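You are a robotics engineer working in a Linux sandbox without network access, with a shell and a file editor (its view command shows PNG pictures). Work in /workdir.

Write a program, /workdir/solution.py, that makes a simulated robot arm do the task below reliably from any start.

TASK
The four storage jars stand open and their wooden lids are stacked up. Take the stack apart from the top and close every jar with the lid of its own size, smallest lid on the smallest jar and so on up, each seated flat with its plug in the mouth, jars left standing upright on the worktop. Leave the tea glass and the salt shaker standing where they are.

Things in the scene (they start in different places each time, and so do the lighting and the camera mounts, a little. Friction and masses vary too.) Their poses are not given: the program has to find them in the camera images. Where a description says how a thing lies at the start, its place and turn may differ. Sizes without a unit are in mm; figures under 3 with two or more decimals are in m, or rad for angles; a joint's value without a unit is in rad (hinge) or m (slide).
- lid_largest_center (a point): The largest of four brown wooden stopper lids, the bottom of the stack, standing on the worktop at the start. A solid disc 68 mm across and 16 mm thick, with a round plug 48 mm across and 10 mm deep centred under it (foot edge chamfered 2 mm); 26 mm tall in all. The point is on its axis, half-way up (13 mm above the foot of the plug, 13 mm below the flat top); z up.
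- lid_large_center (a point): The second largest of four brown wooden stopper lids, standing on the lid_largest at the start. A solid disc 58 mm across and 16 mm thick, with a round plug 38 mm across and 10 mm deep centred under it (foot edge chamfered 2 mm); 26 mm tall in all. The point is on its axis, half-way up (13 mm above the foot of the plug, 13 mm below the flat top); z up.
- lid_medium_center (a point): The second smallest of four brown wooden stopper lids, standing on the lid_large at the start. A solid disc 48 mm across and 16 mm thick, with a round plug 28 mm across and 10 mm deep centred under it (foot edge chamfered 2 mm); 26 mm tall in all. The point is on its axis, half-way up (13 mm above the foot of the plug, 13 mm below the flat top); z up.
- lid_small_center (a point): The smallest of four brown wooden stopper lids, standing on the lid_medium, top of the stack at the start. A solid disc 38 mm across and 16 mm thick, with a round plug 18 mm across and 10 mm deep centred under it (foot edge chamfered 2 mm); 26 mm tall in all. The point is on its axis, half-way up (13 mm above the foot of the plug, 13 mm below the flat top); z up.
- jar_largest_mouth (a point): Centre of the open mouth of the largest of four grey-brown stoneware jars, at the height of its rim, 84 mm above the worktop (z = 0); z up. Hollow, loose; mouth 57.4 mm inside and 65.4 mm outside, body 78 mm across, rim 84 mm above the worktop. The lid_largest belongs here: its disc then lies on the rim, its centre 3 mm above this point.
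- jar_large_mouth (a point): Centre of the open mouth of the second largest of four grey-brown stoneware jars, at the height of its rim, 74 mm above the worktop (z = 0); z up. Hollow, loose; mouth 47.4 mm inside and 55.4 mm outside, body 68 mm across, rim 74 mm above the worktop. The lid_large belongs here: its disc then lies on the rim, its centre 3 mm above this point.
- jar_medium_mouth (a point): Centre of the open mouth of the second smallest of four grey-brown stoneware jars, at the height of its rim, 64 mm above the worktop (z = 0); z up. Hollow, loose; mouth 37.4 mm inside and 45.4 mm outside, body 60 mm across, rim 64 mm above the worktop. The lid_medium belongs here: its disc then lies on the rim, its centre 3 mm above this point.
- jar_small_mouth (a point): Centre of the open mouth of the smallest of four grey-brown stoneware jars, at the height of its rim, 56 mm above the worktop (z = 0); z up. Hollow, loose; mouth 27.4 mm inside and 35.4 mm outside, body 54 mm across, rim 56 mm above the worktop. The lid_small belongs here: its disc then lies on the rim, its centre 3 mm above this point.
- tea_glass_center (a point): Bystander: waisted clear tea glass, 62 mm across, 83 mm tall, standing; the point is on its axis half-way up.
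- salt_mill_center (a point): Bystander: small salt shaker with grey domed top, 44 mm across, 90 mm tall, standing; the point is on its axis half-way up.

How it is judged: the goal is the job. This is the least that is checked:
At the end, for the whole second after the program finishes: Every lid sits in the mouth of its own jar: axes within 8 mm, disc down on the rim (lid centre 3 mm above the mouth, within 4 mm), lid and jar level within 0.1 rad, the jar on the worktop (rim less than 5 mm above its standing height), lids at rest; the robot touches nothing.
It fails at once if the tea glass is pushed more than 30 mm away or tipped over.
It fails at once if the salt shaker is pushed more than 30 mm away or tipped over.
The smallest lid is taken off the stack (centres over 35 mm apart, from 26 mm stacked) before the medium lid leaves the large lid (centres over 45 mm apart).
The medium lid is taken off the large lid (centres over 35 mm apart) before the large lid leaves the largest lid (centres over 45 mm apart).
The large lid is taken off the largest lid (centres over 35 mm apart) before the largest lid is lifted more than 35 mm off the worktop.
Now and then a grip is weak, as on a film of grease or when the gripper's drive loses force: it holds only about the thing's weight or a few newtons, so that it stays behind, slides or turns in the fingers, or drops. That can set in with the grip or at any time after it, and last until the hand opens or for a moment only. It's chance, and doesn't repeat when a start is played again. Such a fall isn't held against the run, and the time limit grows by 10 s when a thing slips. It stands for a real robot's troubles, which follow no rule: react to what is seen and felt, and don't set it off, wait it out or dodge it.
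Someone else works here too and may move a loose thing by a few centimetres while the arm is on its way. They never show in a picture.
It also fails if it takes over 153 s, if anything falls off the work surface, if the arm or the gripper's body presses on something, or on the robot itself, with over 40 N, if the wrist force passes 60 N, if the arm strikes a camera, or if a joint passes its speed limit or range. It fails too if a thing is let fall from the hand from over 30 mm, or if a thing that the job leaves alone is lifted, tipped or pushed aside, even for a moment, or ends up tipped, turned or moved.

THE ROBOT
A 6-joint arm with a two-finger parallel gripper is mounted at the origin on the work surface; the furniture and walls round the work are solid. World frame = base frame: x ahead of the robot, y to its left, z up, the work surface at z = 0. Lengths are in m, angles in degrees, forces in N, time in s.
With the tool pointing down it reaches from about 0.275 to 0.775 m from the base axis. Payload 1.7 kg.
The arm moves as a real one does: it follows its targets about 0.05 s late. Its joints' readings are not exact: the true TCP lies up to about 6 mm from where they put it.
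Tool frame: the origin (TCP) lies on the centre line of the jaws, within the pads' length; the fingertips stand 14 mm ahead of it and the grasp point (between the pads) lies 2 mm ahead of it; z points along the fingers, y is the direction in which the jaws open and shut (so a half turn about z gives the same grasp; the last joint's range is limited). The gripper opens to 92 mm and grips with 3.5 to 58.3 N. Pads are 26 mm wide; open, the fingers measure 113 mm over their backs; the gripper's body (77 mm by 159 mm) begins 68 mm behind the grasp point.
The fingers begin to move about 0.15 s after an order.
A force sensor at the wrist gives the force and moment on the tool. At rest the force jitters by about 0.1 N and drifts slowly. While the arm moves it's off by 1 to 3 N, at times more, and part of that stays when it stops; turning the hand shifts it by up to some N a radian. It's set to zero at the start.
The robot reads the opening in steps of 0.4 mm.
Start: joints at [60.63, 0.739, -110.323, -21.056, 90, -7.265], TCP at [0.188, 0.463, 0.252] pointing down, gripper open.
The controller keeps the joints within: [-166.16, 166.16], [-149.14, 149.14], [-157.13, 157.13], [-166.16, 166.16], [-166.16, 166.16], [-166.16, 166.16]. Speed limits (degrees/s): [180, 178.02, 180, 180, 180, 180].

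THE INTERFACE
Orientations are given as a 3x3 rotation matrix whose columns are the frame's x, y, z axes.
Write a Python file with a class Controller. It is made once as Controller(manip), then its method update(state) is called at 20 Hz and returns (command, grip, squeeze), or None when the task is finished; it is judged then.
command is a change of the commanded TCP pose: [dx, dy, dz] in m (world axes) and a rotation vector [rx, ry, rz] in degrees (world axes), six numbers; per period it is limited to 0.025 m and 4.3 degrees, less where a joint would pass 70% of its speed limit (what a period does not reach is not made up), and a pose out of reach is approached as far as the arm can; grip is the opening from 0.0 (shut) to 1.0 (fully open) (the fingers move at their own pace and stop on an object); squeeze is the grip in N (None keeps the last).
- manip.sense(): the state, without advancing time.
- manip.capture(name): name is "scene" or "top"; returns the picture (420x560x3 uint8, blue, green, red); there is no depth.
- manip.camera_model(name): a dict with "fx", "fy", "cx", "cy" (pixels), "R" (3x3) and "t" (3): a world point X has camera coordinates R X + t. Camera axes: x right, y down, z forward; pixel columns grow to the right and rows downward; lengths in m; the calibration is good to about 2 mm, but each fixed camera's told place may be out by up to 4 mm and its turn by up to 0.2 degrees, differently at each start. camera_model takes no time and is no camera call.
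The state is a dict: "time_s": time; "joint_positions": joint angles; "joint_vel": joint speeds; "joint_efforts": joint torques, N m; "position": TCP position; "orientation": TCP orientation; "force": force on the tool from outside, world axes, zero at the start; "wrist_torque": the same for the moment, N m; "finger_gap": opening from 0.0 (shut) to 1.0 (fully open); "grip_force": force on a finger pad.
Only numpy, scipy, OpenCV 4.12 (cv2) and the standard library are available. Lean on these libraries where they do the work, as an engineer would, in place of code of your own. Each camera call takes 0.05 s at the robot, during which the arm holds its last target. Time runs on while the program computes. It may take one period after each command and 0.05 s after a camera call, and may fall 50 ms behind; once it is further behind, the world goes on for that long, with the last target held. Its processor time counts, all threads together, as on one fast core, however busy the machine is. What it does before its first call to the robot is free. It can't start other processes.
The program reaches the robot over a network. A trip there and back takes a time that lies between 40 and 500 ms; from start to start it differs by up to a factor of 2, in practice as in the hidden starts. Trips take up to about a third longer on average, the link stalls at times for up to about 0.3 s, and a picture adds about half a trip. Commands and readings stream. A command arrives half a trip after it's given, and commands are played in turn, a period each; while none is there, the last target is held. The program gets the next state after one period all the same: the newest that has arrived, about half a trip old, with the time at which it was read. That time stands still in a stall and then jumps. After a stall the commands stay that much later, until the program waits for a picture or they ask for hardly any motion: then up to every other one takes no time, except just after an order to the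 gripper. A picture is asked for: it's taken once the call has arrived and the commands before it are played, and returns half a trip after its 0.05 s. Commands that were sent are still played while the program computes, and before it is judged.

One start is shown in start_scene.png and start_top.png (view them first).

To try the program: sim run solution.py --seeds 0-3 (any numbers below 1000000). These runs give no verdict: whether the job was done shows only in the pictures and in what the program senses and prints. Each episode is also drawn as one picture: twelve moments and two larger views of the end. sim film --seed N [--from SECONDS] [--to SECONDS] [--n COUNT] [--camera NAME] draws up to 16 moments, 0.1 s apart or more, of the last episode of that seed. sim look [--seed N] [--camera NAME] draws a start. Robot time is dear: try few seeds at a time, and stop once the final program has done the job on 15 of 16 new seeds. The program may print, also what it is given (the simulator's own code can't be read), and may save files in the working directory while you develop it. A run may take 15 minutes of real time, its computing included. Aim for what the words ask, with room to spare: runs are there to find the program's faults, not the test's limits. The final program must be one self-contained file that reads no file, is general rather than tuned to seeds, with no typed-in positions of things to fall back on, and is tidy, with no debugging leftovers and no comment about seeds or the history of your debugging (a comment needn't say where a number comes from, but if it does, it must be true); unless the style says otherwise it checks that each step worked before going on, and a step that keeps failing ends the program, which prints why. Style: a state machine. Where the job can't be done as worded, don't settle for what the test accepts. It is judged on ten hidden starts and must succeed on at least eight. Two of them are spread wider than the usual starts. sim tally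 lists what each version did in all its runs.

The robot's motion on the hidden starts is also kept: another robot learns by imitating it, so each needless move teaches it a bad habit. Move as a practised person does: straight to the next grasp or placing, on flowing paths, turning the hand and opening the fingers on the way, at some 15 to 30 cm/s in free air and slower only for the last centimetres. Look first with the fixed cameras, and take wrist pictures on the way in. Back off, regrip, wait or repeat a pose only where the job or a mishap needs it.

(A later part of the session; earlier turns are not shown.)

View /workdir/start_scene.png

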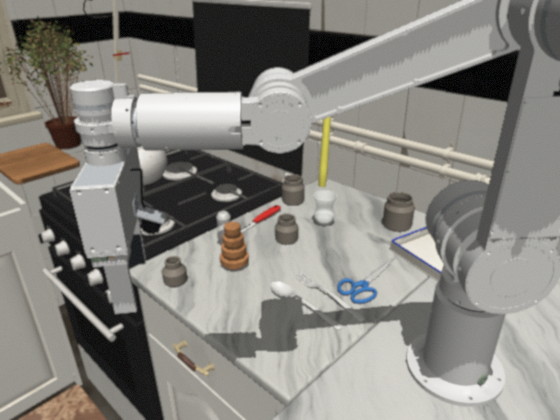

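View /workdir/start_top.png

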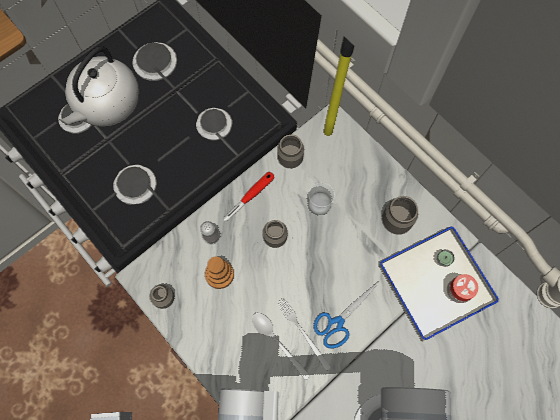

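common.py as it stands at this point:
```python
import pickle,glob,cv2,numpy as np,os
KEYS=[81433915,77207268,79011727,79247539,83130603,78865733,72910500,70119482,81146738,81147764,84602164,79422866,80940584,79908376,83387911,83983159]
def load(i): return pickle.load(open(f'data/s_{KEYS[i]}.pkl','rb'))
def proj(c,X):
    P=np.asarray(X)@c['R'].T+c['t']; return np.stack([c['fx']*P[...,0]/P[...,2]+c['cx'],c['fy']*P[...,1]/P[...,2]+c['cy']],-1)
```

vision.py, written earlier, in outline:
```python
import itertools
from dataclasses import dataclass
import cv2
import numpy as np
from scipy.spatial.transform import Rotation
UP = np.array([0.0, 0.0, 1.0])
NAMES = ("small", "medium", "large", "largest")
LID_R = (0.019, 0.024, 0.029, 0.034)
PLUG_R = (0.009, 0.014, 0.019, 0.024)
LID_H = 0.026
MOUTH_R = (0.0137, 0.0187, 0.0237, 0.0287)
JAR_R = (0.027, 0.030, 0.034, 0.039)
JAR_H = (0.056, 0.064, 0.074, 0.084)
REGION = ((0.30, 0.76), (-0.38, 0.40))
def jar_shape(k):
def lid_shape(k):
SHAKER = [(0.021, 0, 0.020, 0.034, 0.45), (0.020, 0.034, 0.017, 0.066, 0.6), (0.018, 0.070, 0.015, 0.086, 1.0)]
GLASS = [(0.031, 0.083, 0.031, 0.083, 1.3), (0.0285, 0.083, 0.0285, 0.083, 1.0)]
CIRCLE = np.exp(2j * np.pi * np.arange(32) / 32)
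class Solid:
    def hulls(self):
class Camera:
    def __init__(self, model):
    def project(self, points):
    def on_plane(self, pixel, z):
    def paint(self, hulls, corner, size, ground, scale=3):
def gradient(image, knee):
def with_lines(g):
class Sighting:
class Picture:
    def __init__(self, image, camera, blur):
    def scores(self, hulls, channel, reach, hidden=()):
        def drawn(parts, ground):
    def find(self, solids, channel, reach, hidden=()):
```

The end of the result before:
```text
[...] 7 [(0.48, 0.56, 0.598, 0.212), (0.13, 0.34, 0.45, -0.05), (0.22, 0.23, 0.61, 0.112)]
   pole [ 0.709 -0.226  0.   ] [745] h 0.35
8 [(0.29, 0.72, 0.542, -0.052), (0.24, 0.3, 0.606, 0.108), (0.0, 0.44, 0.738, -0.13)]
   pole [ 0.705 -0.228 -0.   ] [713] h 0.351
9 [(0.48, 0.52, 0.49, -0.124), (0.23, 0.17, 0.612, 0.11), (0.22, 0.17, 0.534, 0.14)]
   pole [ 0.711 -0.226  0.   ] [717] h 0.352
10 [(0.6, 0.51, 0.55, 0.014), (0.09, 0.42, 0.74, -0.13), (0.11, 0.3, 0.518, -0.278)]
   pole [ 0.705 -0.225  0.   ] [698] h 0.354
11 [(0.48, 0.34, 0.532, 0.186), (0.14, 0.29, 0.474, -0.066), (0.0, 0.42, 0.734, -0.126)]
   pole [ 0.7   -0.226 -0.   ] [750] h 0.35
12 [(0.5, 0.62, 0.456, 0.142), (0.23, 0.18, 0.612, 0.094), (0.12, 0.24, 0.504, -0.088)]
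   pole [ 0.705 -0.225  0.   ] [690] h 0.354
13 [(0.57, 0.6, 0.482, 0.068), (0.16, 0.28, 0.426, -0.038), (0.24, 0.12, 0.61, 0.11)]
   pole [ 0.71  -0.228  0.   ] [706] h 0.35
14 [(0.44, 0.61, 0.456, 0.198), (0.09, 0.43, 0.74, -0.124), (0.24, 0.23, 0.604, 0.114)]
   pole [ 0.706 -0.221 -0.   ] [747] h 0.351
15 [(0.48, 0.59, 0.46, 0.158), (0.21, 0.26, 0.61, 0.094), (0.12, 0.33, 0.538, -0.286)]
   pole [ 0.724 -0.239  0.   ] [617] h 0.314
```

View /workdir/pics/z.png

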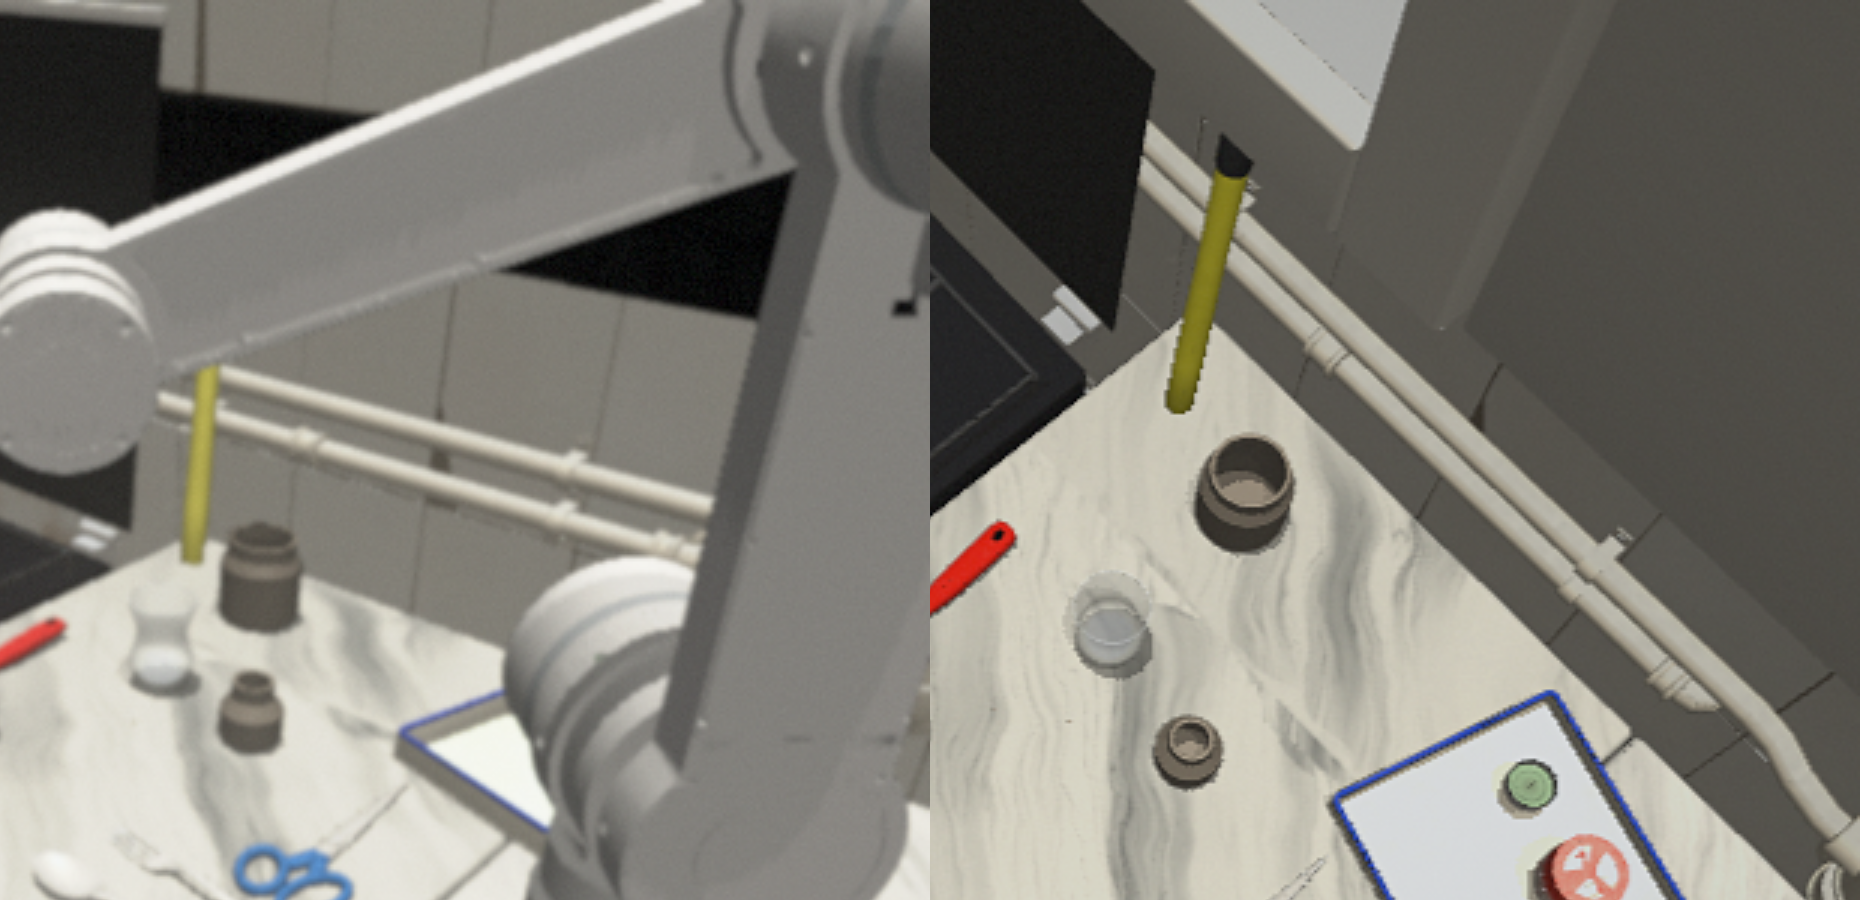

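```bash
cd /workdir; cat > t3.py <<'E'
from common import *
from vision import *
d=load(4); T=Camera(d['top_cam']); S=Camera(d['scene_cam'])
def tri(a,b):
    M=[c.f[:,None]*np.c_[c.R,c.t][:2]+c.c[:,None]*np.c_[c.R,c.t][2] for c in (S,T)]
    M=[np.vstack([m,np.c_[c.R,c.t][2]]) for m,c in zip(M,(S,T))]
    X=cv2.triangulatePoints(M[0],M[1],np.array(a,float),np.array(b,float)).ravel(); X=X[:3]/X[3]; return X.round(3),(S.project(X)-a).round(1)
for a,b in (((441,155),(475,186.7)),((351.7,147.7),(382.3,117.3)),((438,173),(464,195)),((476,183),(497,226))): print(tri(a,b))
for p in ((1195,322),(1400,500),(1630,735)): print(T.on_plane(np.array([(p[0]-180)/3,p[1]/3]),0).round(3))
ims=[]
for i in (4,3):
  d=load(i); S=Camera(d['scene_cam']); st=d['state']; R=st['orientation']; p=st['position']
  im=cv2.resize(d['scene'][60:340,0:200],None,fx=4,fy=4,interpolation=cv2.INTER_CUBIC)
  def box(lo,hi,col):
    c=np.array(list(itertools.product(*zip(lo,hi)))); uv=((S.project(p+c@R.T)-[0,60]+.5)*4).astype(int)
    for a in range(8):
        for b in (1,2,4):
            if a&b: cv2.line(im,tuple(uv[a].tolist()),tuple(uv[a^b].tolist()),col,1)
  box((-.0385,-.0795,-.17),(.0385,.0795,-.066),(0,0,255)); box((-.013,.046,-.066),(.013,.0565,.014),(0,255,0)); box((-.013,-.0565,-.066),(.013,-.046,.014),(0,255,0))
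  box((-.10,-.025,-.11),(-.0385,.025,-.066),(255,0,0))
  ims.append(im)
cv2.imwrite('pics/z.png',np.hstack(ims))
E
python3 t3.py
```

View /workdir/pics/z.png

```text
(array([ 0.371, -0.372,  0.2  ]), array([ 1.6, -0. ]))
(array([ 0.621, -0.296,  0.152]), array([1.6, 0. ]))
(array([ 0.372, -0.366,  0.152]), array([-0.6,  0. ]))
(array([ 0.278, -0.39 ,  0.156]), array([-1.2,  0. ]))
[ 0.756 -0.272  0.   ]
[ 0.53  -0.347  0.   ]
[ 0.271 -0.409  0.   ]
```

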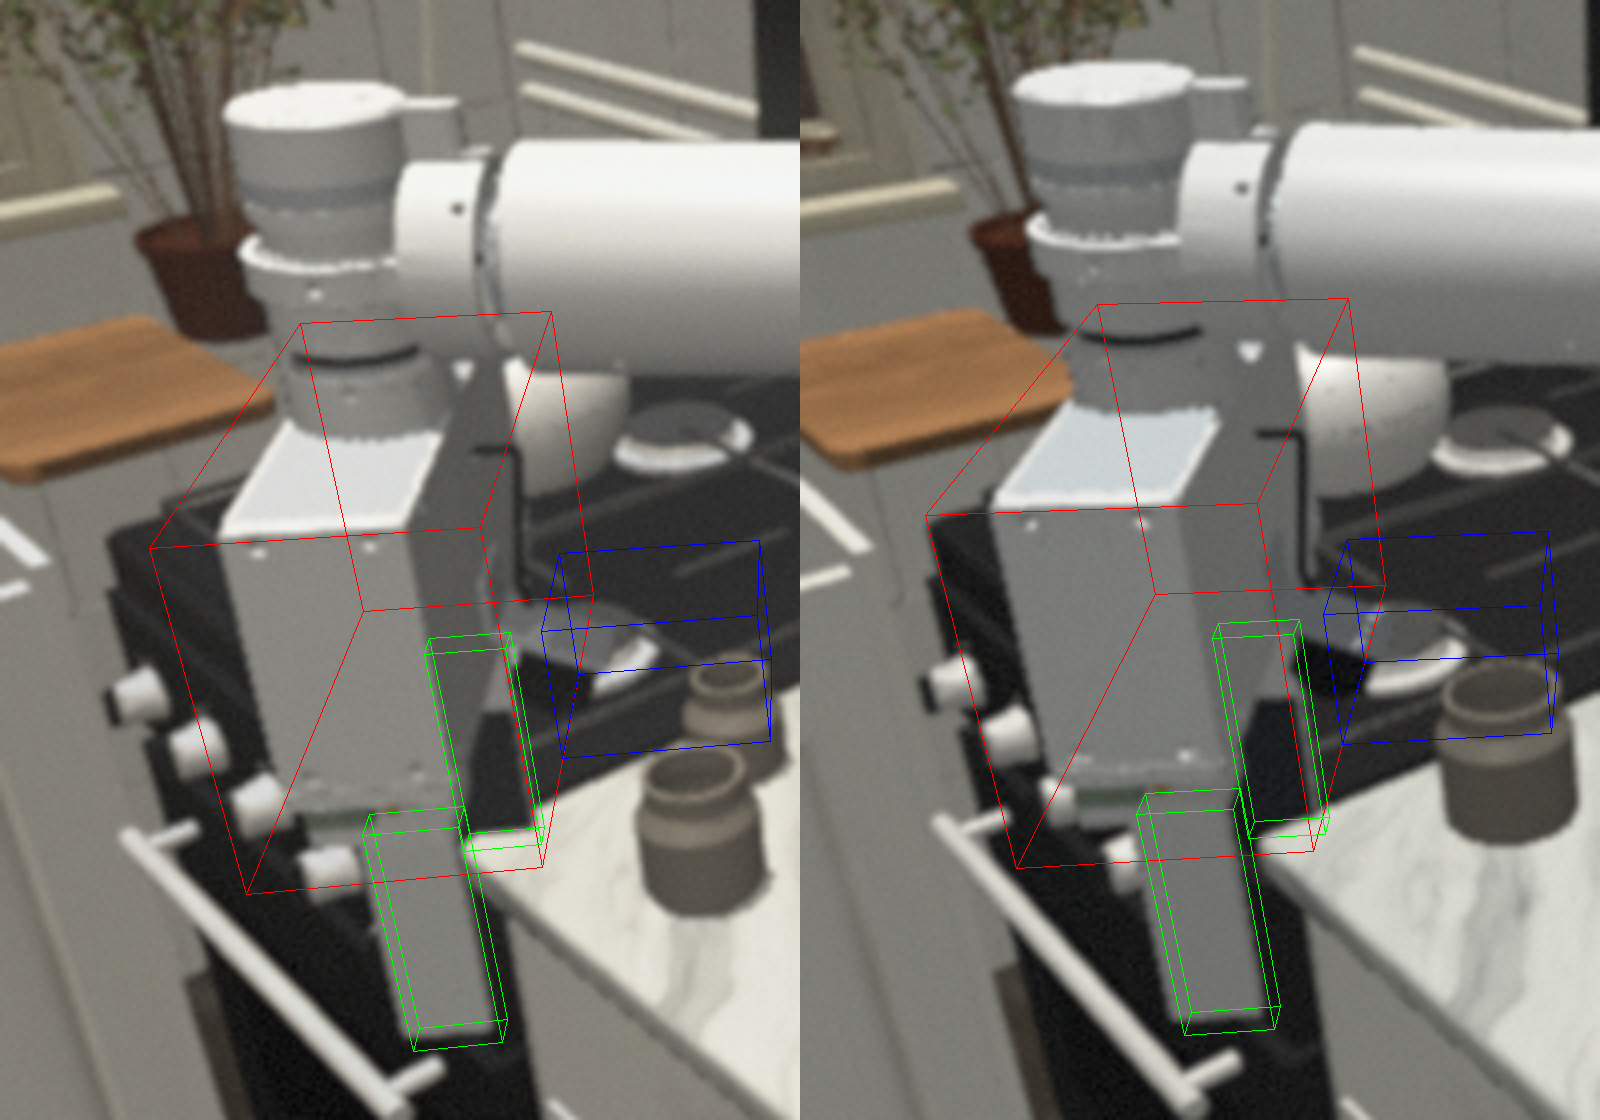

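```bash
cd /workdir; cat > solution.py <<'E'
"""Close four jars with the lids from a stack, working from the top of the stack down."""
import itertools
from dataclasses import dataclass, field

import cv2
import numpy as np
from scipy.linalg import block_diag
from scipy.spatial.transform import Rotation

cv2.setNumThreads(1)

PERIOD = 0.05
UP = np.array([0.0, 0.0, 1.0])

# Lids and jars, smallest first.
NAMES = ("small", "medium", "large", "largest")
LID_R = (0.019, 0.024, 0.029, 0.034)
PLUG_R = (0.009, 0.014, 0.019, 0.024)
LID_H = 0.026
MOUTH_R = (0.0137, 0.0187, 0.0237, 0.0287)
JAR_R = (0.027, 0.030, 0.034, 0.039)
JAR_H = (0.056, 0.064, 0.074, 0.084)
SEAT = 0.003                    # centre of a seated lid above the mouth
TALLEST_BYSTANDER = 0.090

# The workplace.
REGION = ((0.30, 0.74), (-0.38, 0.40))
WALL_NORMAL = np.array([-0.270, 0.963, 0.0])
WALL_OFFSET = 0.473
WALL_PIPES = (0.036, 0.138, 0.214)   # how far they stand out, lowest and highest point

# The hand.
FULL_GAP = 0.092
GRASP_HEIGHT = 0.0155           # TCP above the centre of a gripped lid
SQUEEZE = 10.0

SPEED = 0.28
ACCELERATION = 0.8
TURN_RATE = np.radians(75)


class GiveUp(Exception):
    pass


# ---------------------------------------------------------------- shapes
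# A shape is a list of cone sections (radius, height, radius, height, grey level), bottom up.

def jar_shape(k):
    body, neck, mouth, h = JAR_R[k], MOUTH_R[k] + 0.004, MOUTH_R[k], JAR_H[k]
    return [(body, -h, body, -0.026, 0.38), (body, -0.026, neck, -0.012, 0.55),
            (neck, -0.012, neck, 0, 0.38), (neck, 0, neck, 0, 0.66), (mouth, 0, mouth, 0, 0.36)]


def lid_shape(k):
    disc, plug = LID_R[k] - 0.0005, PLUG_R[k] - 0.0005
    return [(plug - 0.001, -0.0125, plug, -0.003, 1.0), (disc, -0.0025, disc, 0.0125, 1.0)]


SHAKER = [(0.021, 0, 0.020, 0.034, 0.45), (0.020, 0.034, 0.017, 0.066, 0.6), (0.018, 0.070, 0.015, 0.088, 1.0)]
GLASS = [(0.031, 0, 0.031, 0.083, 1.0)]
CIRCLE = np.exp(2j * np.pi * np.arange(32) / 32)


def unit(v):
    return v / (np.linalg.norm(v) + 1e-12)


@dataclass
class Solid:
    """A solid of revolution."""
    shape: list
    at: np.ndarray
    axis: np.ndarray = field(default_factory=UP.copy)

    def hulls(self):
        u = unit(np.cross(self.axis, [1.0, 0, 0] if abs(self.axis[0]) < 0.9 else [0, 1.0, 0]))
        ring = np.outer(CIRCLE.real, u) + np.outer(CIRCLE.imag, np.cross(self.axis, u))
        return [(self.at + np.vstack([r0 * ring + z0 * self.axis, r1 * ring + z1 * self.axis]), grey)
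                for r0, z0, r1, z1, grey in self.shape]

    def cylinder(self):
        """Centre, radius and top of the upright cylinder round the solid."""
        points = np.vstack([points for points, _ in self.hulls()])
        return self.at[:2], np.linalg.norm((points - self.at)[:, :2], axis=1).max(), points[:, 2].max()


def pile(first, foot):
    """Lids from the given one down, stacked on the worktop; the top lid comes first."""
    return [Solid(lid_shape(k), np.array([foot[0], foot[1], LID_H * (3.5 - k)])) for k in range(first, 4)]


def hand_boxes(gap):
    """Two fingers, body, camera bracket and wrist as (low, high) corners in the tool frame."""
    half = gap / 2
    return [((-0.013, half, -0.066), (0.013, half + 0.0105, 0.014)),
            ((-0.013, -half - 0.0105, -0.066), (0.013, -half, 0.014)),
            ((-0.026, -0.080, -0.172), (0.026, 0.080, -0.066)),
            ((-0.066, -0.025, -0.120), (-0.026, 0.025, -0.070)),
            ((-0.030, -0.030, -0.300), (0.030, 0.030, -0.172))]


def hand_points(gap):
    """Points on the hand's surface in the tool frame."""
    parts = []
    for low, high in hand_boxes(gap):
        axes = [np.linspace(a, b, 2 + int((b - a) / step)) for a, b, step in zip(low, high, (0.016, 0.016, 0.035))]
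        grid = np.stack(np.meshgrid(*axes), -1).reshape(-1, 3)
        parts.append(grid[(np.isclose(grid, low) | np.isclose(grid, high)).any(1)])
    return np.vstack(parts)


def attitude(yaw, lean):
    """Tool pointing down, its x axis at the azimuth yaw, leaning about the jaw axis."""
    return Rotation.from_euler("ZXY", [yaw, np.pi, lean]).as_matrix()


# ---------------------------------------------------------------- vision

class Camera:
    def __init__(self, model):
        self.R, self.t = np.array(model["R"]), np.array(model["t"])
        self.f = np.array([model["fx"], model["fy"]])
        self.c = np.array([model["cx"], model["cy"]])
        self.origin = -self.R.T @ self.t

    def corrected(self, error):
        turn = cv2.Rodrigues(np.array(error[:3]))[0]
        return Camera(dict(R=turn @ self.R, t=turn @ self.t + error[3:],
                           fx=self.f[0], fy=self.f[1], cx=self.c[0], cy=self.c[1]))

    def project(self, points):
        p = points @ self.R.T + self.t
        return self.f * p[..., :2] / p[..., 2:] + self.c

    def on_plane(self, pixel, z):
        ray = self.R.T @ np.append((pixel - self.c) / self.f, 1.0)
        return self.origin + ray * (z - self.origin[2]) / ray[2]

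    def paint(self, hulls, corner, size, ground, scale=4):
        """Draw convex hulls, in order, into a window of the picture."""
        canvas = np.full((size[1] * scale, size[0] * scale), ground, np.float32)
        for points, value in hulls:
            px = (self.project(points) - corner + 0.5) * scale - 0.5
            cv2.fillConvexPoly(canvas, cv2.convexHull(np.round(px * 16).astype(np.int32)), value, shift=4)
        return cv2.resize(canvas, tuple(size), interpolation=cv2.INTER_AREA)


def edge_field(image, knee):
    """Saturated gradient (two channels) and the same with its angle doubled, which has no sign."""
    x, y = cv2.Scharr(image, -1, 1, 0, scale=1 / 32), cv2.Scharr(image, -1, 0, 1, scale=1 / 32)
    length = cv2.magnitude(x, y) + 1e-6
    gain = 1 / cv2.sqrt(length * length + knee ** 2)
    return cv2.merge([x * gain, y * gain, (x * x - y * y) * gain / length, 2 * x * y * gain / length])


@dataclass
class Sighting:
    pixel: np.ndarray
    cov: np.ndarray
    quality: float              # about 1 when every expected edge is there
    visible: float              # share of the edges that nothing hides


class Picture:
    """One camera picture, in which solids are found by matching their drawn edges."""

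    def __init__(self, name, image, camera):
        self.name, self.camera = name, camera
        self.blur = 0.7 if name == "top" else 1.1
        grid = np.stack(np.meshgrid(np.linspace(0.35, 0.6, 20), np.linspace(-0.25, 0.25, 30), [0.0]), -1)
        u, v = camera.project(grid.reshape(-1, 3)).round().astype(int).T
        samples = image[v, u].astype(np.float32)
        worktop = np.median(samples[samples.sum(1) >= np.median(samples.sum(1))], axis=0)
        b, g, r = (plane / level + 0.02 for plane, level in
                   zip(cv2.split(cv2.GaussianBlur(image.astype(np.float32), (0, 0), 0.6)), worktop))
        self.grey = (b + g + r) / 3
        self.red, self.yellow = np.log(r / g), np.log(g / b)
        hue = (r - g) / np.maximum(r - b, 0.05)
        self.wood = ((self.red + self.yellow > 0.4) & (abs(hue - 0.55) < 0.18) & (r - b > 0.08)).astype(np.float32)
        self.not_wood = np.maximum(b - 0.8 * (r - b), 0)     # near zero on wood, lit or shaded

    def edges(self, channel, corner, size):
        def window(image):
            shift = np.float32([[1, 0, -corner[0]], [0, 1, -corner[1]]])
            return cv2.warpAffine(image, shift, tuple(size), flags=cv2.INTER_NEAREST, borderMode=cv2.BORDER_REPLICATE)

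        if channel == "grey":
            return edge_field(np.sqrt(window(self.grey)), 0.025)
        near_wood = cv2.blur(cv2.dilate(window(self.wood), np.ones((7, 7))), (3, 3))
        return edge_field(-window(self.not_wood), 0.09) * near_wood[..., None]

    def match(self, solids, channel, reach, hidden=()):
        """Score of the solids' edges at every shift up to reach pixels."""
        hulls = [hull for solid in solids for hull in solid.hulls()]
        px = self.camera.project(np.vstack([points for points, _ in hulls]))
        corner = np.floor(px.min(0)).astype(int) - 4
        size = np.ceil(px.max(0)).astype(int) + 5 - corner

        def drawn(parts, ground):
            return cv2.GaussianBlur(self.camera.paint(parts, corner, size, ground), (0, 0), self.blur)

        outline = drawn([(points, 1.0) for points, _ in hulls], 0.0)
        if channel == "wood":
            template, unsigned = edge_field(outline, 0.25), 0.0
        else:   # what lies behind the outline may be lighter or darker than the solid
            template = edge_field(np.sqrt(drawn(hulls, 1.0)), 0.05)
            unsigned = 0.75 * np.clip(8 - 8 * outline, 0, 1)[..., None]
        whole = (template[..., :2] ** 2).sum()
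        if hidden:
            free = self.camera.paint([(points, 0.0) for points in hidden], corner, size, 1.0, scale=1)
            template *= cv2.erode(free, np.ones((3, 3)))[..., None]
        normals = template[..., :2].copy()
        shown = (normals ** 2).sum() + 1e-6
        template[..., :2] *= 1 - unsigned
        template[..., 2:] *= unsigned
        edges = self.edges(channel, corner - reach, size + 2 * reach)
        return cv2.matchTemplate(edges, template, cv2.TM_CCORR) / shown, template, edges, normals, shown / whole

    def find(self, solids, channel, reach, hidden=()):
        """Where the first solid's reference point is seen, near where it is expected."""
        score, template, edges, normals, visible = self.match(solids, channel, reach, hidden)
        inner = score[1:-1, 1:-1]
        v, u = np.add(np.unravel_index(inner.argmax(), inner.shape), 1)
        dv, du = np.gradient(score[v - 1:v + 2, u - 1:u + 2])
        cross = (du[2, 1] - du[0, 1]) / 2
        curvature = np.array([[2 * (du[1, 2] - du[1, 1]), cross], [cross, 2 * (dv[2, 1] - dv[1, 1])]])
        fraction = np.linalg.solve(1e-4 * np.eye(2) - curvature, [du[1, 1], dv[1, 1]])
        shift = np.array([u, v]) - reach + np.clip(fraction, -1, 1)
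        support = np.maximum((template * edges[v:v + len(template), u:u + template.shape[1]]).sum(2), 0)
        normals = normals.reshape(-1, 2) / (np.linalg.norm(normals, axis=2).reshape(-1, 1) + 1e-6)
        cov = 4.0 * np.linalg.inv(normals.T @ (support.reshape(-1, 1) * normals) + 0.01 * np.eye(2))
        return Sighting(self.camera.project(solids[0].at) + shift, cov + 0.25 ** 2 * np.eye(2),
                        float(score[v, u]), float(visible))

    def candidates(self, build, channel, count):
        """The best places (quality, reference point) on the worktop for the solids build(x, y)."""
        reach, peaks = 46, []
        for place in itertools.product(np.linspace(*REGION[0], 5)[1::2], np.linspace(*REGION[1], 11)[1::2]):
            solids = build(place)
            score = self.match(solids, channel, reach + 12)[0]
            best = (score == cv2.dilate(score, np.ones((15, 15)))) & (score > 0.5 * score.max())
            anchor = self.camera.project(solids[0].at) - reach - 12
            peaks += [(score[v, u], anchor + (u, v)) for v, u in np.argwhere(best)]
        z, places = solids[0].at[2], []
        for _, pixel in sorted(peaks, key=lambda peak: -peak[0]):
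            p = self.camera.on_plane(pixel, z)
            if in_region(p) and all(np.linalg.norm(p - q) > 0.025 for q in places):
                places.append(p)
                if len(places) == count:
                    break
        seen = [self.find(build(p), channel, 4) for p in places]
        return [(s.quality, self.camera.on_plane(s.pixel, z)) for s in seen]

    def find_glass(self, taken):
        """The glass shows as a thin light ring over a bluish patch."""
        x, y = np.meshgrid(np.arange(*REGION[0], 0.002), np.arange(*REGION[1], 0.002))

        def at_height(image, z):
            px = self.camera.project(np.dstack([x, y, np.full_like(x, z)])).astype(np.float32)
            return cv2.remap(image, px, None, cv2.INTER_LINEAR)

        radius = 0.002 * np.hypot(*np.mgrid[-25:26, -25:26])
        ring, inside, around = np.exp(-((radius - 0.030) / 0.0015) ** 2), radius < 0.025, abs(radius - 0.043) < 0.007
        ridge = (self.grey - cv2.medianBlur(self.grey, 5)) / (cv2.blur(self.grey, (9, 9)) + 0.3)
        blue = np.clip(-(self.red + self.yellow) / 0.04, -0.25, 1)
        score = (cv2.filter2D(at_height(np.clip(ridge / 0.015, -1, 1), 0.083), -1, ring / ring.sum())
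                 + cv2.filter2D(at_height(blue, 0.035), -1, inside / inside.sum() - around / around.sum()))
        score[at_height(cv2.blur(self.grey, (21, 21)), 0.0) < 0.55] = 0
        for p in taken:
            score[np.hypot(x - p[0], y - p[1]) < 0.05] = 0
        best = score.argmax()
        return np.array([x.flat[best], y.flat[best], 0.0])

    def find_gas_pipe(self):
        """The upright yellow pipe, as a list of at most one solid."""
        mask = ((self.yellow > 0.4) & (self.red < 0.15) & (self.grey > 0.15)).astype(np.uint8)
        count, labels, stats, _ = cv2.connectedComponentsWithStats(mask)
        if count < 2 or stats[1:, cv2.CC_STAT_AREA].max() < 200:
            return []
        pixels = np.argwhere(labels == 1 + stats[1:, cv2.CC_STAT_AREA].argmax())[:, ::-1]
        points = np.array([self.camera.on_plane(pixel, 0.0) for pixel in pixels])
        distance = np.linalg.norm(points - self.camera.origin, axis=1)
        return [Solid([(0.013, 0, 0.013, 0.42, 1.0)], points[distance < distance.min() + 0.011].mean(0))]


def in_region(p):
    return all(low < c < high for c, (low, high) in zip(p, REGION))


# ---------------------------------------------------------------- estimation

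class Estimate:
    """One Kalman filter over the cameras' errors, the arm's error and the places of the things."""

    def __init__(self, cameras):
        self.told = cameras
        camera_sigma = [0.0016] * 3 + [0.0025] * 3
        sigmas = {"top": camera_sigma, "scene": camera_sigma,
                  "arm": [0.002, 0.004, 0.002, 0.004, 0.006, 0.002, 0.006],
                  "lid": [1.0] * 2, "held": [1.0] * 3, **{k: [1.0] * 2 for k in range(4)}}
        ends = np.cumsum([len(s) for s in sigmas.values()])
        self.part = {key: slice(end - len(s), end) for (key, s), end in zip(sigmas.items(), ends)}
        self.P = np.diag(np.concatenate(list(sigmas.values())) ** 2)
        self.x = np.zeros(len(self.P))

    def __getitem__(self, key):
        return self.x[self.part[key]].copy()

    def reset(self, key, mean, sigma):
        part = self.part[key]
        self.x[part] = mean
        self.P[part, :] = self.P[:, part] = 0
        self.loosen(key, sigma)

    def loosen(self, key, sigma):
        part = self.part[key]
        self.P[part, part] += np.eye(part.stop - part.start) * np.square(sigma)

    def camera(self, name):
        return self.told[name].corrected(self[name])

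    def arm_error(self, p):
        """True TCP minus its reading. Joint offsets act alike at every azimuth."""
        a, outward, r = self["arm"], unit(p * (1, 1, 0)), np.hypot(p[0], p[1]) - 0.52
        return ((a[0] + a[1] * r) * np.cross(UP, outward)
                + (a[2] + a[3] * r + a[4] * (p[2] - 0.09)) * outward + (a[5] + a[6] * r) * UP)

    def held_centre(self, p, R):
        return p + self.arm_error(p) + R @ self["held"]

    def update(self, predict, measured, cov, gate=np.inf):
        """Fuse a measurement unless it is more than gate deviations off; says whether it was."""
        mean, expected = self.x, np.atleast_1d(predict())
        H = np.zeros((len(expected), len(mean)))
        for i, step in enumerate(1e-6 * np.eye(len(mean))):
            self.x = mean + step
            H[:, i] = (predict() - expected) / 1e-6
        self.x = mean
        S, innovation = H @ self.P @ H.T + cov, measured - expected
        if innovation @ np.linalg.solve(S, innovation) > gate ** 2:
            return False
        gain = np.linalg.solve(S, H @ self.P).T
        self.x = mean + gain @ innovation
        self.P = self.P - gain @ S @ gain.T
        return True

    def see(self, camera, point, sighting, gate=np.inf):
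        return self.update(lambda: self.camera(camera).project(point()), sighting.pixel, sighting.cov, gate)


# ---------------------------------------------------------------- paths

def clearance(points, solids):
    """Least distance of each set of points (..., n, 3) from the wall, its pipes and the solids."""
    out, low, high = WALL_PIPES
    wall, z = points @ WALL_NORMAL + WALL_OFFSET, points[..., 2]
    distance = np.minimum(wall, np.maximum(wall - out, np.maximum(low - z, z - high)))
    middle = points.reshape(-1, 3).mean(0)
    for solid in solids:
        if np.linalg.norm((solid.at - middle)[:2]) < 0.22:
            centre, radius, top = solid.cylinder()
            sideways = np.hypot(points[..., 0] - centre[0], points[..., 1] - centre[1]) - radius
            distance = np.minimum(distance, np.maximum(sideways, z - top))
    return distance.min(-1)


def rounded(corners, radius):
    """Points every millimetre or so along a polyline with its corners rounded."""
    points = [corners[0]]
    t = np.linspace(0, 1, 30)[:, None]
    for i in range(1, len(corners) - 1):
        before, corner, after = corners[i - 1:i + 2]
        back = min(radius, np.linalg.norm(before - corner) * (0.7 if i == 1 else 0.5))
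        ahead = min(radius, np.linalg.norm(after - corner) * (0.9 if i == len(corners) - 2 else 0.5))
        a, b = corner + back * unit(before - corner), corner + ahead * unit(after - corner)
        points.extend((1 - t) ** 2 * a + 2 * t * (1 - t) * corner + t ** 2 * b)
    points = np.array(points + [corners[-1]])
    s = np.append(0, np.cumsum(np.linalg.norm(np.diff(points, axis=0), axis=1)))
    even = np.linspace(0, s[-1], max(int(s[-1] / 0.002), 12))
    return np.column_stack([np.interp(even, s, c) for c in points.T])


def timed(points, share, turn, speed):
    """Path points and shares of the turn, one per period, within the speed and acceleration limits."""
    ds = np.linalg.norm(np.diff(points, axis=0), axis=1).mean() + 1e-7
    bend = np.linalg.norm(np.gradient(np.gradient(points, axis=0), axis=0), axis=1) / ds ** 2
    v = np.minimum(speed, np.sqrt(1.5 * ACCELERATION / (bend + 1e-6)))
    v = np.minimum(v, TURN_RATE * ds / (turn * np.gradient(share) + 1e-9))
    v[0] = v[-1] = 0
    for order in (range(len(v)), range(len(v) - 1, -1, -1)):
        for i, j in itertools.pairwise(order):
            v[j] = min(v[j], np.sqrt(v[i] ** 2 + 2 * ACCELERATION * ds))
    t = np.append(0, np.cumsum(2 * ds / (v[1:] + v[:-1])))
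    ticks = np.linspace(0, t[-1], int(np.ceil(t[-1] / PERIOD)) + 1)[1:]
    return np.column_stack([np.interp(ticks, t, c) for c in points.T]), np.interp(ticks, t, share)


# ---------------------------------------------------------------- the task

class Controller:
    """A state machine. Each state is a generator of commands that returns the next state."""

    def __init__(self, manip):
        self.manip = manip
        self.state = manip.sense()
        self.p, self.R = np.array(self.state["position"]), np.array(self.state["orientation"])
        self.gap = FULL_GAP
        self.est = Estimate({name: Camera(manip.camera_model(name)) for name in ("top", "scene")})
        self.k = 0                  # the lid in work
        self.holding = False
        self.commands = self.run()

    def update(self, state):
        self.state = state
        return next(self.commands, None)

    def run(self):
        state = self.survey
        try:
            while state:
                state = yield from state()
            print("All four jars are closed.")
        except GiveUp as reason:
            print(f"Stopped: {reason}")

    # ---- what is known

    def mouth(self, k):
        return np.append(self.est[k], JAR_H[k])

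    def jar(self, k):
        return Solid(jar_shape(k), self.mouth(k))

    def seated_lid(self, k):
        return Solid(lid_shape(k), self.mouth(k) + SEAT * UP)

    def stack(self):
        return pile(self.k + self.holding, self.est["lid"])

    def things(self):
        return ([self.jar(k) for k in range(4)] + [self.seated_lid(k) for k in range(self.k)]
                + self.stack() + self.bystanders + self.fixtures)

    def held_lid(self):
        p, R = self.state["position"], self.state["orientation"]
        return Solid(lid_shape(self.k), self.est.held_centre(p, R), R @ self.held_axis)

    def hiding(self, picture, solid):
        """Hulls of the hand and of the things that may stand between the camera and the solid."""
        p, R = self.state["position"], self.state["orientation"]
        hulls = [p + self.est.arm_error(p) + np.array(list(itertools.product(*zip(*box)))) @ R.T
                 for box in hand_boxes(self.state["finger_gap"] * FULL_GAP)]
        eye = picture.camera.origin
        for other in self.things():
            nearer = np.linalg.norm((other.at - eye)[:2]) < np.linalg.norm((solid.at - eye)[:2]) - 0.03
            if nearer and other.shape is not GLASS:
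                hulls += [points for points, _ in other.hulls()]
        return hulls

    # ---- looking

    def look(self, name):
        image = self.manip.capture(name)
        self.state = self.manip.sense()
        return Picture(name, image, self.est.camera(name))

    def track(self, picture, key, solids, channel, point, hidden):
        picture.camera = self.est.camera(picture.name)
        hidden = hidden + self.hiding(picture, solids[0])
        near = picture.find(solids, channel, 6, hidden)
        print("   track", picture.name, key, (near.pixel - picture.camera.project(solids[0].at)).round(1), round(near.quality, 2), round(near.visible, 2), np.sqrt(np.diag(near.cov)).round(2))
        if near.quality > 0.5 and near.visible > 0.2 and self.est.see(picture.name, point, near, 4.0):
            return True
        far = picture.find(solids, channel, 30, hidden)
        print("   far", (far.pixel - picture.camera.project(solids[0].at)).round(1), round(far.quality, 2))
        if far.quality > 0.6 and far.visible > 0.3 and key != "held":
            self.est.reset(key, picture.camera.on_plane(far.pixel, solids[0].at[2])[:2], 0.05)
            return self.est.see(picture.name, point, far)
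        return False

    def track_jar(self, picture, k):
        hidden = [points for points, _ in self.held_lid().hulls()] if self.holding else []
        return self.track(picture, k, [self.jar(k)], "grey", lambda: self.mouth(k), hidden)

    def track_stack(self, picture):
        solids = self.stack()
        self.est.loosen("lid", 0.0007)
        return self.track(picture, "lid", solids, "wood", lambda: np.append(self.est["lid"], solids[0].at[2]), [])

    def track_held(self, picture):
        p, R = self.state["position"], self.state["orientation"]
        return self.track(picture, "held", [self.held_lid()], "wood", lambda: self.est.held_centre(p, R), [])

    # ---- moving

    def step(self, p, R):
        command = np.append(p - self.p, Rotation.from_matrix(R @ self.R.T).as_rotvec(degrees=True))
        self.p, self.R = p, R
        return command, self.gap / FULL_GAP, SQUEEZE

    def wait(self, seconds):
        for _ in range(round(seconds / PERIOD)):
            yield self.step(self.p, self.R)

    def travel_height(self):
        tallest = max([TALLEST_BYSTANDER] + [s.cylinder()[2] for s in self.stack()]
                      + [JAR_H[k] + 0.016 for k in range(self.k)])
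        return tallest + 0.020 + (GRASP_HEIGHT + LID_H / 2 if self.holding else 0.016)

    def fly(self, goal, R, gap=None):
        """Rise, cross and come down on one rounded path, turning the hand on the way."""
        start, start_R = self.p, self.R
        turn = Rotation.from_matrix(R @ start_R.T).as_rotvec()
        height = self.travel_height()
        a = np.append(start[:2], max(height, start[2] + 0.02) if start[2] < height + 0.03 else start[2])
        b = np.append(goal[:2], max(height, goal[2] + 0.015))
        corners = [start, b, goal] if a[2] == start[2] else [start, a, b, goal]
        points = rounded(corners, 0.035)
        along = np.append(0, np.cumsum(np.linalg.norm(np.diff(points[:, :2], axis=0), axis=1)))
        x = along / (along[-1] + 1e-9)
        share = 0.5 * x + 0.5 * x * x * (3 - 2 * x)
        for p, s in zip(*timed(points, share, np.linalg.norm(turn), SPEED)):
            if gap and s > 0.2:
                self.gap = gap
            yield self.step(p, Rotation.from_rotvec(s * turn).as_matrix() @ start_R)

    def glide(self, corners, speed):
        points = rounded([self.p] + corners, 0.01)
        for p in timed(points, np.zeros(len(points)), 0.0, speed)[0]:
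            yield self.step(p, self.R)

    def reading_for(self, p):
        return p - self.est.arm_error(p)

    def grasp_point(self):
        return self.reading_for(self.stack()[0].at + GRASP_HEIGHT * UP)

    def seat_point(self, R):
        return self.reading_for(self.mouth(self.k) + SEAT * UP - R @ self.est["held"])

    def choose_attitudes(self):
        """Hand attitudes for taking and for seating the lid: clear of everything, the lid in view."""
        k, eye = self.k, self.est.camera("scene").origin
        yaws = np.radians(np.arange(-130, 111, 8.0))
        stops = [(self.stack()[0].at + GRASP_HEIGHT * UP, self.opening()),
                 (self.mouth(k) + (SEAT + GRASP_HEIGHT) * UP, 2 * LID_R[k] + 0.014)]
        now = np.arctan2(self.R[1, 0], self.R[0, 0])
        best = None
        for lean in np.radians([0, 8, 16]):
            frames = np.array([attitude(yaw, lean) for yaw in yaws])
            costs = []
            for p, gap in stops:
                others = [s for s in self.things() if np.linalg.norm((s.at - p)[:2]) > 0.02]
                points = p + hand_points(gap) @ frames.transpose(0, 2, 1)
                room = np.minimum(clearance(points, others), clearance(points + 0.05 * UP, self.fixtures))
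                view = np.arctan2(p[1] - eye[1], p[0] - eye[0])
                wound = abs(np.arctan2(p[1], p[0]) - yaws) > np.radians(150)
                costs.append((np.maximum(0.014 - room, 0) / 0.005) ** 2 + np.sin(yaws - view) ** 2 + 1e3 * wound)
            total = (costs[0][:, None] + costs[1] + 1.5 * abs(yaws[:, None] - yaws)
                     + 0.2 * abs(yaws - now)[:, None] + 5 * lean)
            i, j = np.unravel_index(total.argmin(), total.shape)
            if best is None or total[i, j] < best[0]:
                best = total[i, j], frames[i], frames[j]
                print("   plan", np.degrees([lean, yaws[i], yaws[j]]).round(), round(total[i, j], 2))
            if best[0] < 1.0:
                break
        self.take_R, self.seat_R = best[1:]

    def opening(self):
        return min(2 * LID_R[self.k] + 0.026, FULL_GAP)

    # ---- states

    def survey(self):
        top, scene = self.look("top"), self.look("scene")
        options = [top.candidates(lambda p: [Solid(jar_shape(k), np.array([p[0], p[1], JAR_H[k]]))], "grey", 5)
                   for k in range(4)]
        apart = [choice for choice in itertools.product(*options) if all(
            np.linalg.norm((a[1] - b[1])[:2]) > 0.05 for a, b in itertools.combinations(choice, 2))]
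        jars = max(apart, key=lambda choice: sum(quality for quality, _ in choice), default=None)
        if jars is None or min(quality for quality, _ in jars) < 0.5:
            raise GiveUp("the four jars were not all found")
        quality, stack = max(top.candidates(lambda p: pile(0, p), "wood", 3), key=lambda c: c[0], default=(0, None))
        if quality < 0.5:
            raise GiveUp("the stack of lids was not found")
        taken = [p for _, p in jars] + [stack]
        for key, p in zip([0, 1, 2, 3, "lid"], taken):
            self.est.reset(key, p[:2], 0.02)
        shakers = [c for c in top.candidates(lambda p: [Solid(SHAKER, np.array([p[0], p[1], 0.0]))], "grey", 10)
                   if all(np.linalg.norm((c[1] - p)[:2]) > 0.05 for p in taken)]
        self.bystanders = [Solid(SHAKER, p) for _, p in sorted(shakers, key=lambda c: -c[0])[:1]]
        self.bystanders.append(Solid(GLASS, top.find_glass(taken + [s.at for s in self.bystanders])))
        self.fixtures = top.find_gas_pipe()
        print([p[:2].round(3) for p in taken], [s.at[:2].round(3) for s in self.bystanders + self.fixtures])
        for picture in (top, scene):
            self.track_stack(picture)
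            for k in range(4):
                self.track_jar(picture, k)
        yield from ()
        return self.approach

    def approach(self):
        self.choose_attitudes()
        yield from self.fly(self.grasp_point() + 0.022 * UP, self.take_R, self.opening())
        scene = self.look("scene")
        self.track_stack(scene)
        self.track_jar(scene, self.k)
        return self.grasp

    def grasp(self):
        goal = self.grasp_point()
        yield from self.glide([goal + 0.012 * UP, goal], 0.08)
        self.gap = 0.0
        yield from self.wait(0.1)
        top = self.look("top")
        self.track_jar(top, self.k)
        for _ in range(40):
            if self.state["grip_force"] > 0.5 * SQUEEZE:
                break
            yield from self.wait(PERIOD)
        p, R, z = self.state["position"], self.state["orientation"], self.stack()[0].at[2]
        print("   grip", self.state["finger_gap"] * 92, self.state["grip_force"])
        self.est.reset("held", 0.0, [0.02, 0.0003, 0.02])
        self.est.update(lambda: (R.T @ (self.est.held_centre(p, R) - np.append(self.est["lid"], z)))[::2],
                        np.zeros(2), np.diag([0.001, 0.0003]) ** 2)
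        self.held_axis, self.holding = R.T @ UP, True
        return self.carry

    def carry(self):
        yield from self.fly(self.seat_point(self.seat_R) + 0.020 * UP, self.seat_R)
        scene = self.look("scene")
        self.track_jar(scene, self.k)
        self.track_held(scene)
        return self.seat

    def seat(self):
        goal, rest = self.seat_point(self.R), self.state["force"][2]

        def lower():
            yield from self.glide([goal + 0.013 * UP, goal + 0.001 * UP], 0.035)
            yield from self.glide([goal - 0.005 * UP], 0.012)
            yield from self.wait(0.3)

        for command in lower():
            yield command
            if self.state["force"][2] - rest > 3.0:
                break
        p, R = self.state["position"], self.state["orientation"]
        print("   touch", ((p - goal) * 1000).round(1), self.state["force"].round(1))
        self.est.update(lambda: self.est.held_centre(p, R)[2], JAR_H[self.k] + SEAT, 0.0007 ** 2, 4.0)
        self.gap = 2 * LID_R[self.k] + 0.014
        yield self.step(np.append(self.p[:2], p[2]), self.R)
        top = self.look("top")
        if self.k < 3:
            self.est.loosen("lid", 0.001)
            self.track_stack(top)
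        for _ in range(40):
            if self.state["finger_gap"] * FULL_GAP > self.gap - 0.006:
                break
            yield from self.wait(PERIOD)
        self.holding = False
        self.k += 1
        return self.approach if self.k < 4 else self.finish

    def finish(self):
        yield from self.glide([self.p + 0.06 * UP], SPEED)
        self.look("scene")
E
cat > devtail.py <<'E'

import pickle as _pk, time as _tm
_Base = Controller
class _M:
    def __init__(s, m): s.m = m; s.pics = []
    def sense(s): return s.m.sense()
    def camera_model(s, n): return s.m.camera_model(n)
    def capture(s, n):
        im = s.m.capture(n); s.pics.append((n, im, s.m.sense())); print(f"  [{s.pics[-1][2]['time_s']:.2f}] pic{len(s.pics)-1}", n); return im
class Controller(_Base):
    def __init__(s, m):
        s.log = []; s.w = _M(m); super().__init__(s.w)
    def update(s, st):
        t = _tm.process_time()
        try:
            out = super().update(st)
        except Exception:
            import traceback; traceback.print_exc(); print(traceback.format_exc()); out = None
        s.log.append((st, s.p.copy(), s.gap, _tm.process_time() - t))
        if out is None:
            key = int(s.w.pics[0][1].astype(np.int64).sum())
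            print('key', key)
            _pk.dump(dict(log=s.log, pics=s.w.pics, cams={n: s.w.camera_model(n) for n in ('top', 'scene')}, x=s.est.x), open(f'data/r_{key}.pkl', 'wb'))
        return out
E
cat solution.py devtail.py > dev.py; time sim run dev.py --seeds 0-1
```

```text
seed 0: ran (27.79 s, 0.5 s of it while the program computed)
  peaks (forces smoothed over 0.04 s; joint_speed as a share of its limit): {'wrist_N': 7.57, 'joint_speed': 0.41}
  printed:
      [0.12] pic0 top
      [0.27] pic1 scene
    [array([ 0.683, -0.103]), array([ 0.535, -0.224]), array([0.511, 0.181]), array([0.43 , 0.301]), array([0.424, 0.04 ])] [array([ 0.496, -0.073]), array([0.554, 0.07 ]), array([ 0.706, -0.227])]
       track top lid [ 0.1 -0. ] 1.25 1.0 [0.31 0.32]
       track top 0 [-0. -0.] 1.08 1.0 [0.3 0.3]
       track top 1 [0. 0.] 0.99 1.0 [0.3 0.3]
       track top 2 [-0. -0.] 0.93 1.0 [0.29 0.29]
       track top 3 [-0. -0.] 0.91 1.0 [0.29 0.28]
       track scene lid [1.7 1.6] 1.09 1.0 [0.29 0.34]
       track scene 0 [0.8 0.4] 0.79 1.0 [0.33 0.31]
       track scene 1 [0.3 0.1] 1.01 1.0 [0.3 0.3]
       track scene 2 [ 0.4 -0.2] 1.04 1.0 [0.28 0.28]
       track scene 3 [ 0.2 -0.2] 1.07 1.0 [0.27 0.27]
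       plan [  0. -26. -26.] 0.35
      [3.19] pic2 scene
       track scene lid [-0.3  0.3] 1.06 1.0 [0.29 0.34]
       track scene 0 [ 0.1 -0.5] 1.04 0.36 [0.46 0.36]
      [3.87] pic3 top
       track top 0 [-0.  0.] 1.08 1.0 [0.3 0.3]
       grip 37.22427670219709 9.999894720967859
      [5.91] pic4 scene
       track scene 0 [-0.  -0.1] 0.61 0.92 [0.36 0.33]
       track scene held [ 1.4 -1.6] 0.74 0.55 [0.81 0.49]
       touch [ 0.   0.2 -4.7] [ 2.  -3.2  0.8]
      [7.81] pic5 top
       track top lid [ 0.6 -0.2] 1.24 1.0 [0.32 0.32]
       plan [  0. -50. -50.] 0.21
      [9.84] pic6 scene
       track scene lid [-0.5  0.2] 0.85 1.0 [0.32 0.35]
       track scene 1 [0.1 0.1] 1.02 1.0 [0.3 0.3]
      [10.51] pic7 top
       track top 1 [-0.1 -0.1] 0.99 1.0 [0.3 0.3]
       grip 47.230802697411356 7.887102735194276
      [12.54] pic8 scene
       track scene 1 [-0.3 -0.1] 0.72 0.87 [0.32 0.33]
       track scene held [-0.6  0.5] 0.9 0.59 [0.74 0.41]
       touch [0.2 0.1 2.2] [-0.1 -3.5  7.4]
      [13.54] pic9 top
       track top lid [ 0.5 -0.1] 1.26 1.0 [0.32 0.32]
       plan [  0. -26. -26.] 0.1
      [15.59] pic10 scene
       track scene lid [-0.   0.3] 0.78 1.0 [0.35 0.36]
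       track scene 2 [0.1 0. ] 1.05 1.0 [0.28 0.28]
      [16.26] pic11 top
       track top 2 [-0.1 -0. ] 0.93 1.0 [0.29 0.29]
       grip 57.23732869262563 10.010271074588672
      [17.98] pic12 scene
       track scene 2 [-0.3 -0.2] 0.85 0.83 [0.29 0.3 ]
       track scene held [-0.7 -0.7] 0.65 0.68 [0.65 0.39]
       touch [-0.1  0.7  1.2] [ 0.6 -2.   6.9]
      [19.12] pic13 top
       track top lid [ 0.  -0.3] 0.52 1.0 [0.41 0.39]
       plan [  0. -26. -26.] 0.04
      [20.75] pic14 scene
       track scene lid [ 0.1 -0.1] 0.43 1.0 [0.47 0.42]
       far [ 0.1 -0.1] 0.43
       track scene 3 [ 0.1 -0. ] 1.06 1.0 [0.28 0.27]
      [21.43] pic15 top
       track top 3 [-0.1  0. ] 0.91 1.0 [0.29 0.28]
       grip 67.24385468783991 10.000512328625888
      [23.68] pic16 scene
       track scene 3 [-0.2 -0.4] 0.85 0.79 [0.28 0.3 ]
       track scene held [-1.3 -0.1] 0.67 0.69 [0.54 0.35]
       touch [ 0.1  0.2 -4.5] [ 2.3 -2.8  1.2]
      [25.48] pic17 top
      [26.46] pic18 scene
    All four jars are closed.
    key 81437250
seed 1: ran (26.8 s, 0.47 s of it while the program computed)
  peaks (forces smoothed over 0.04 s; joint_speed as a share of its limit): {'wrist_N': 14.05, 'joint_speed': 0.4}
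  printed:
      [0.13] pic0 top
      [0.29] pic1 scene
    [array([ 0.504, -0.136]), array([ 0.55 , -0.054]), array([0.456, 0.296]), array([ 0.463, -0.232]), array([0.521, 0.193])] [array([0.46, 0.14]), array([0.51 , 0.052]), array([ 0.701, -0.221])]
       track top lid [-0.  0.] 1.24 1.0 [0.31 0.32]
       track top 0 [-0.  0.] 1.12 1.0 [0.3 0.3]
       track top 1 [ 0. -0.] 1.07 1.0 [0.3  0.29]
       track top 2 [0. 0.] 0.95 1.0 [0.29 0.29]
       track top 3 [ 0. -0.] 0.94 1.0 [0.28 0.29]
       track scene lid [ 0.9 -0.7] 1.08 1.0 [0.29 0.34]
       track scene 0 [-0.6  0.8] 1.1 1.0 [0.3 0.3]
       track scene 1 [-0.2  0.3] 1.09 1.0 [0.29 0.29]
       track scene 2 [0.6 0. ] 1.02 1.0 [0.28 0.28]
       track scene 3 [-0.4  0.5] 0.95 1.0 [0.29 0.29]
       plan [  0. -26. -26.] 0.38
      [2.98] pic2 scene
       track scene lid [ 0.  -0.5] 1.08 1.0 [0.29 0.34]
       track scene 0 [-0.   0.1] 1.11 1.0 [0.3 0.3]
      [3.67] pic3 top
       track top 0 [ 0. -0.] 1.12 1.0 [0.3 0.3]
       grip 37.62453774200566 7.213232860636798
      [5.84] pic4 scene
       track scene 0 [ 0.1 -0.4] 0.73 0.93 [0.31 0.36]
       track scene held [-0.6 -1. ] 1.15 0.48 [0.78 0.41]
       touch [ 0.8 -0.1  0.1] [-3.9  1.2  7.1]
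      [7.19] pic5 top
       track top lid [-0.1  0.9] 1.24 1.0 [0.31 0.32]
       plan [  0. -18. -18.] 0.11
      [9.33] pic6 scene
       track scene lid [ 0.1 -0.4] 1.09 1.0 [0.3  0.34]
       track scene 1 [-0.1  0.2] 1.09 1.0 [0.29 0.29]
      [10.04] pic7 top
       track top 1 [ 0.1 -0.1] 1.06 1.0 [0.3  0.29]
       grip 47.63106373721993 12.183408435084857
      [11.94] pic8 scene
       track scene 1 [ 0.1 -0.5] 0.76 0.86 [0.3  0.35]
       track scene held [-0.5 -0.8] 1.06 0.55 [0.71 0.38]
       touch [ 0.7  0.1 -0.1] [-3.3  0.2  6.6]
      [13.22] pic9 top
       track top lid [-0.1  0.4] 1.23 1.0 [0.32 0.32]
       plan [  0. -18. -18.] 0.01
      [15.14] pic10 scene
       track scene lid [ 0.1 -0.2] 1.23 1.0 [0.31 0.32]
       track scene 2 [0.2 0.2] 0.91 1.0 [0.28 0.28]
      [15.88] pic11 top
       track top 2 [-0.1 -0.1] 0.79 1.0 [0.29 0.3 ]
       grip 57.23732869262563 10.000243588636625
      [17.44] pic12 scene
       track scene 2 [-0.1 -1.1] 0.72 0.82 [0.29 0.34]
       track scene held [-0.9 -2. ] 0.79 0.69 [0.54 0.36]
       far [-0.9 -2. ] 0.79
       touch [ 0.7  0.5 -0.3] [-3.4 -0.2  6. ]
      [18.83] pic13 top
       track top lid [0.  0.4] 1.23 0.79 [0.34 0.34]
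       plan [  0.  -2. -34.] 1.53
      [20.40] pic14 scene
       track scene lid [-0.1 -0.2] 1.22 0.98 [0.35 0.32]
       track scene 3 [-0.1  0.4] 0.96 1.0 [0.29 0.29]
      [21.10] pic15 top
       track top 3 [ 0.1 -0.3] 0.93 1.0 [0.28 0.29]
       grip 67.24385468783991 10.065469758460388
      [23.76] pic16 scene
       track scene 3 [ 0.  -0.2] 0.71 0.82 [0.29 0.35]
       track scene held [ 0.3 -1.4] 1.03 0.67 [0.62 0.34]
       touch [ 0.6 -0.1  8.4] [-1.2 -0.7  3.1]
      [24.59] pic17 top
      [25.46] pic18 scene
    All four jars are closed.
    key 77206125
seed 0 drawn, picture: /workdir/pics/film_18_0.png
seed 1 drawn, picture: /workdir/pics/film_18_1.png
2 run

real	3m2.664s
user	0m0.055s
sys	0m0.018s
```

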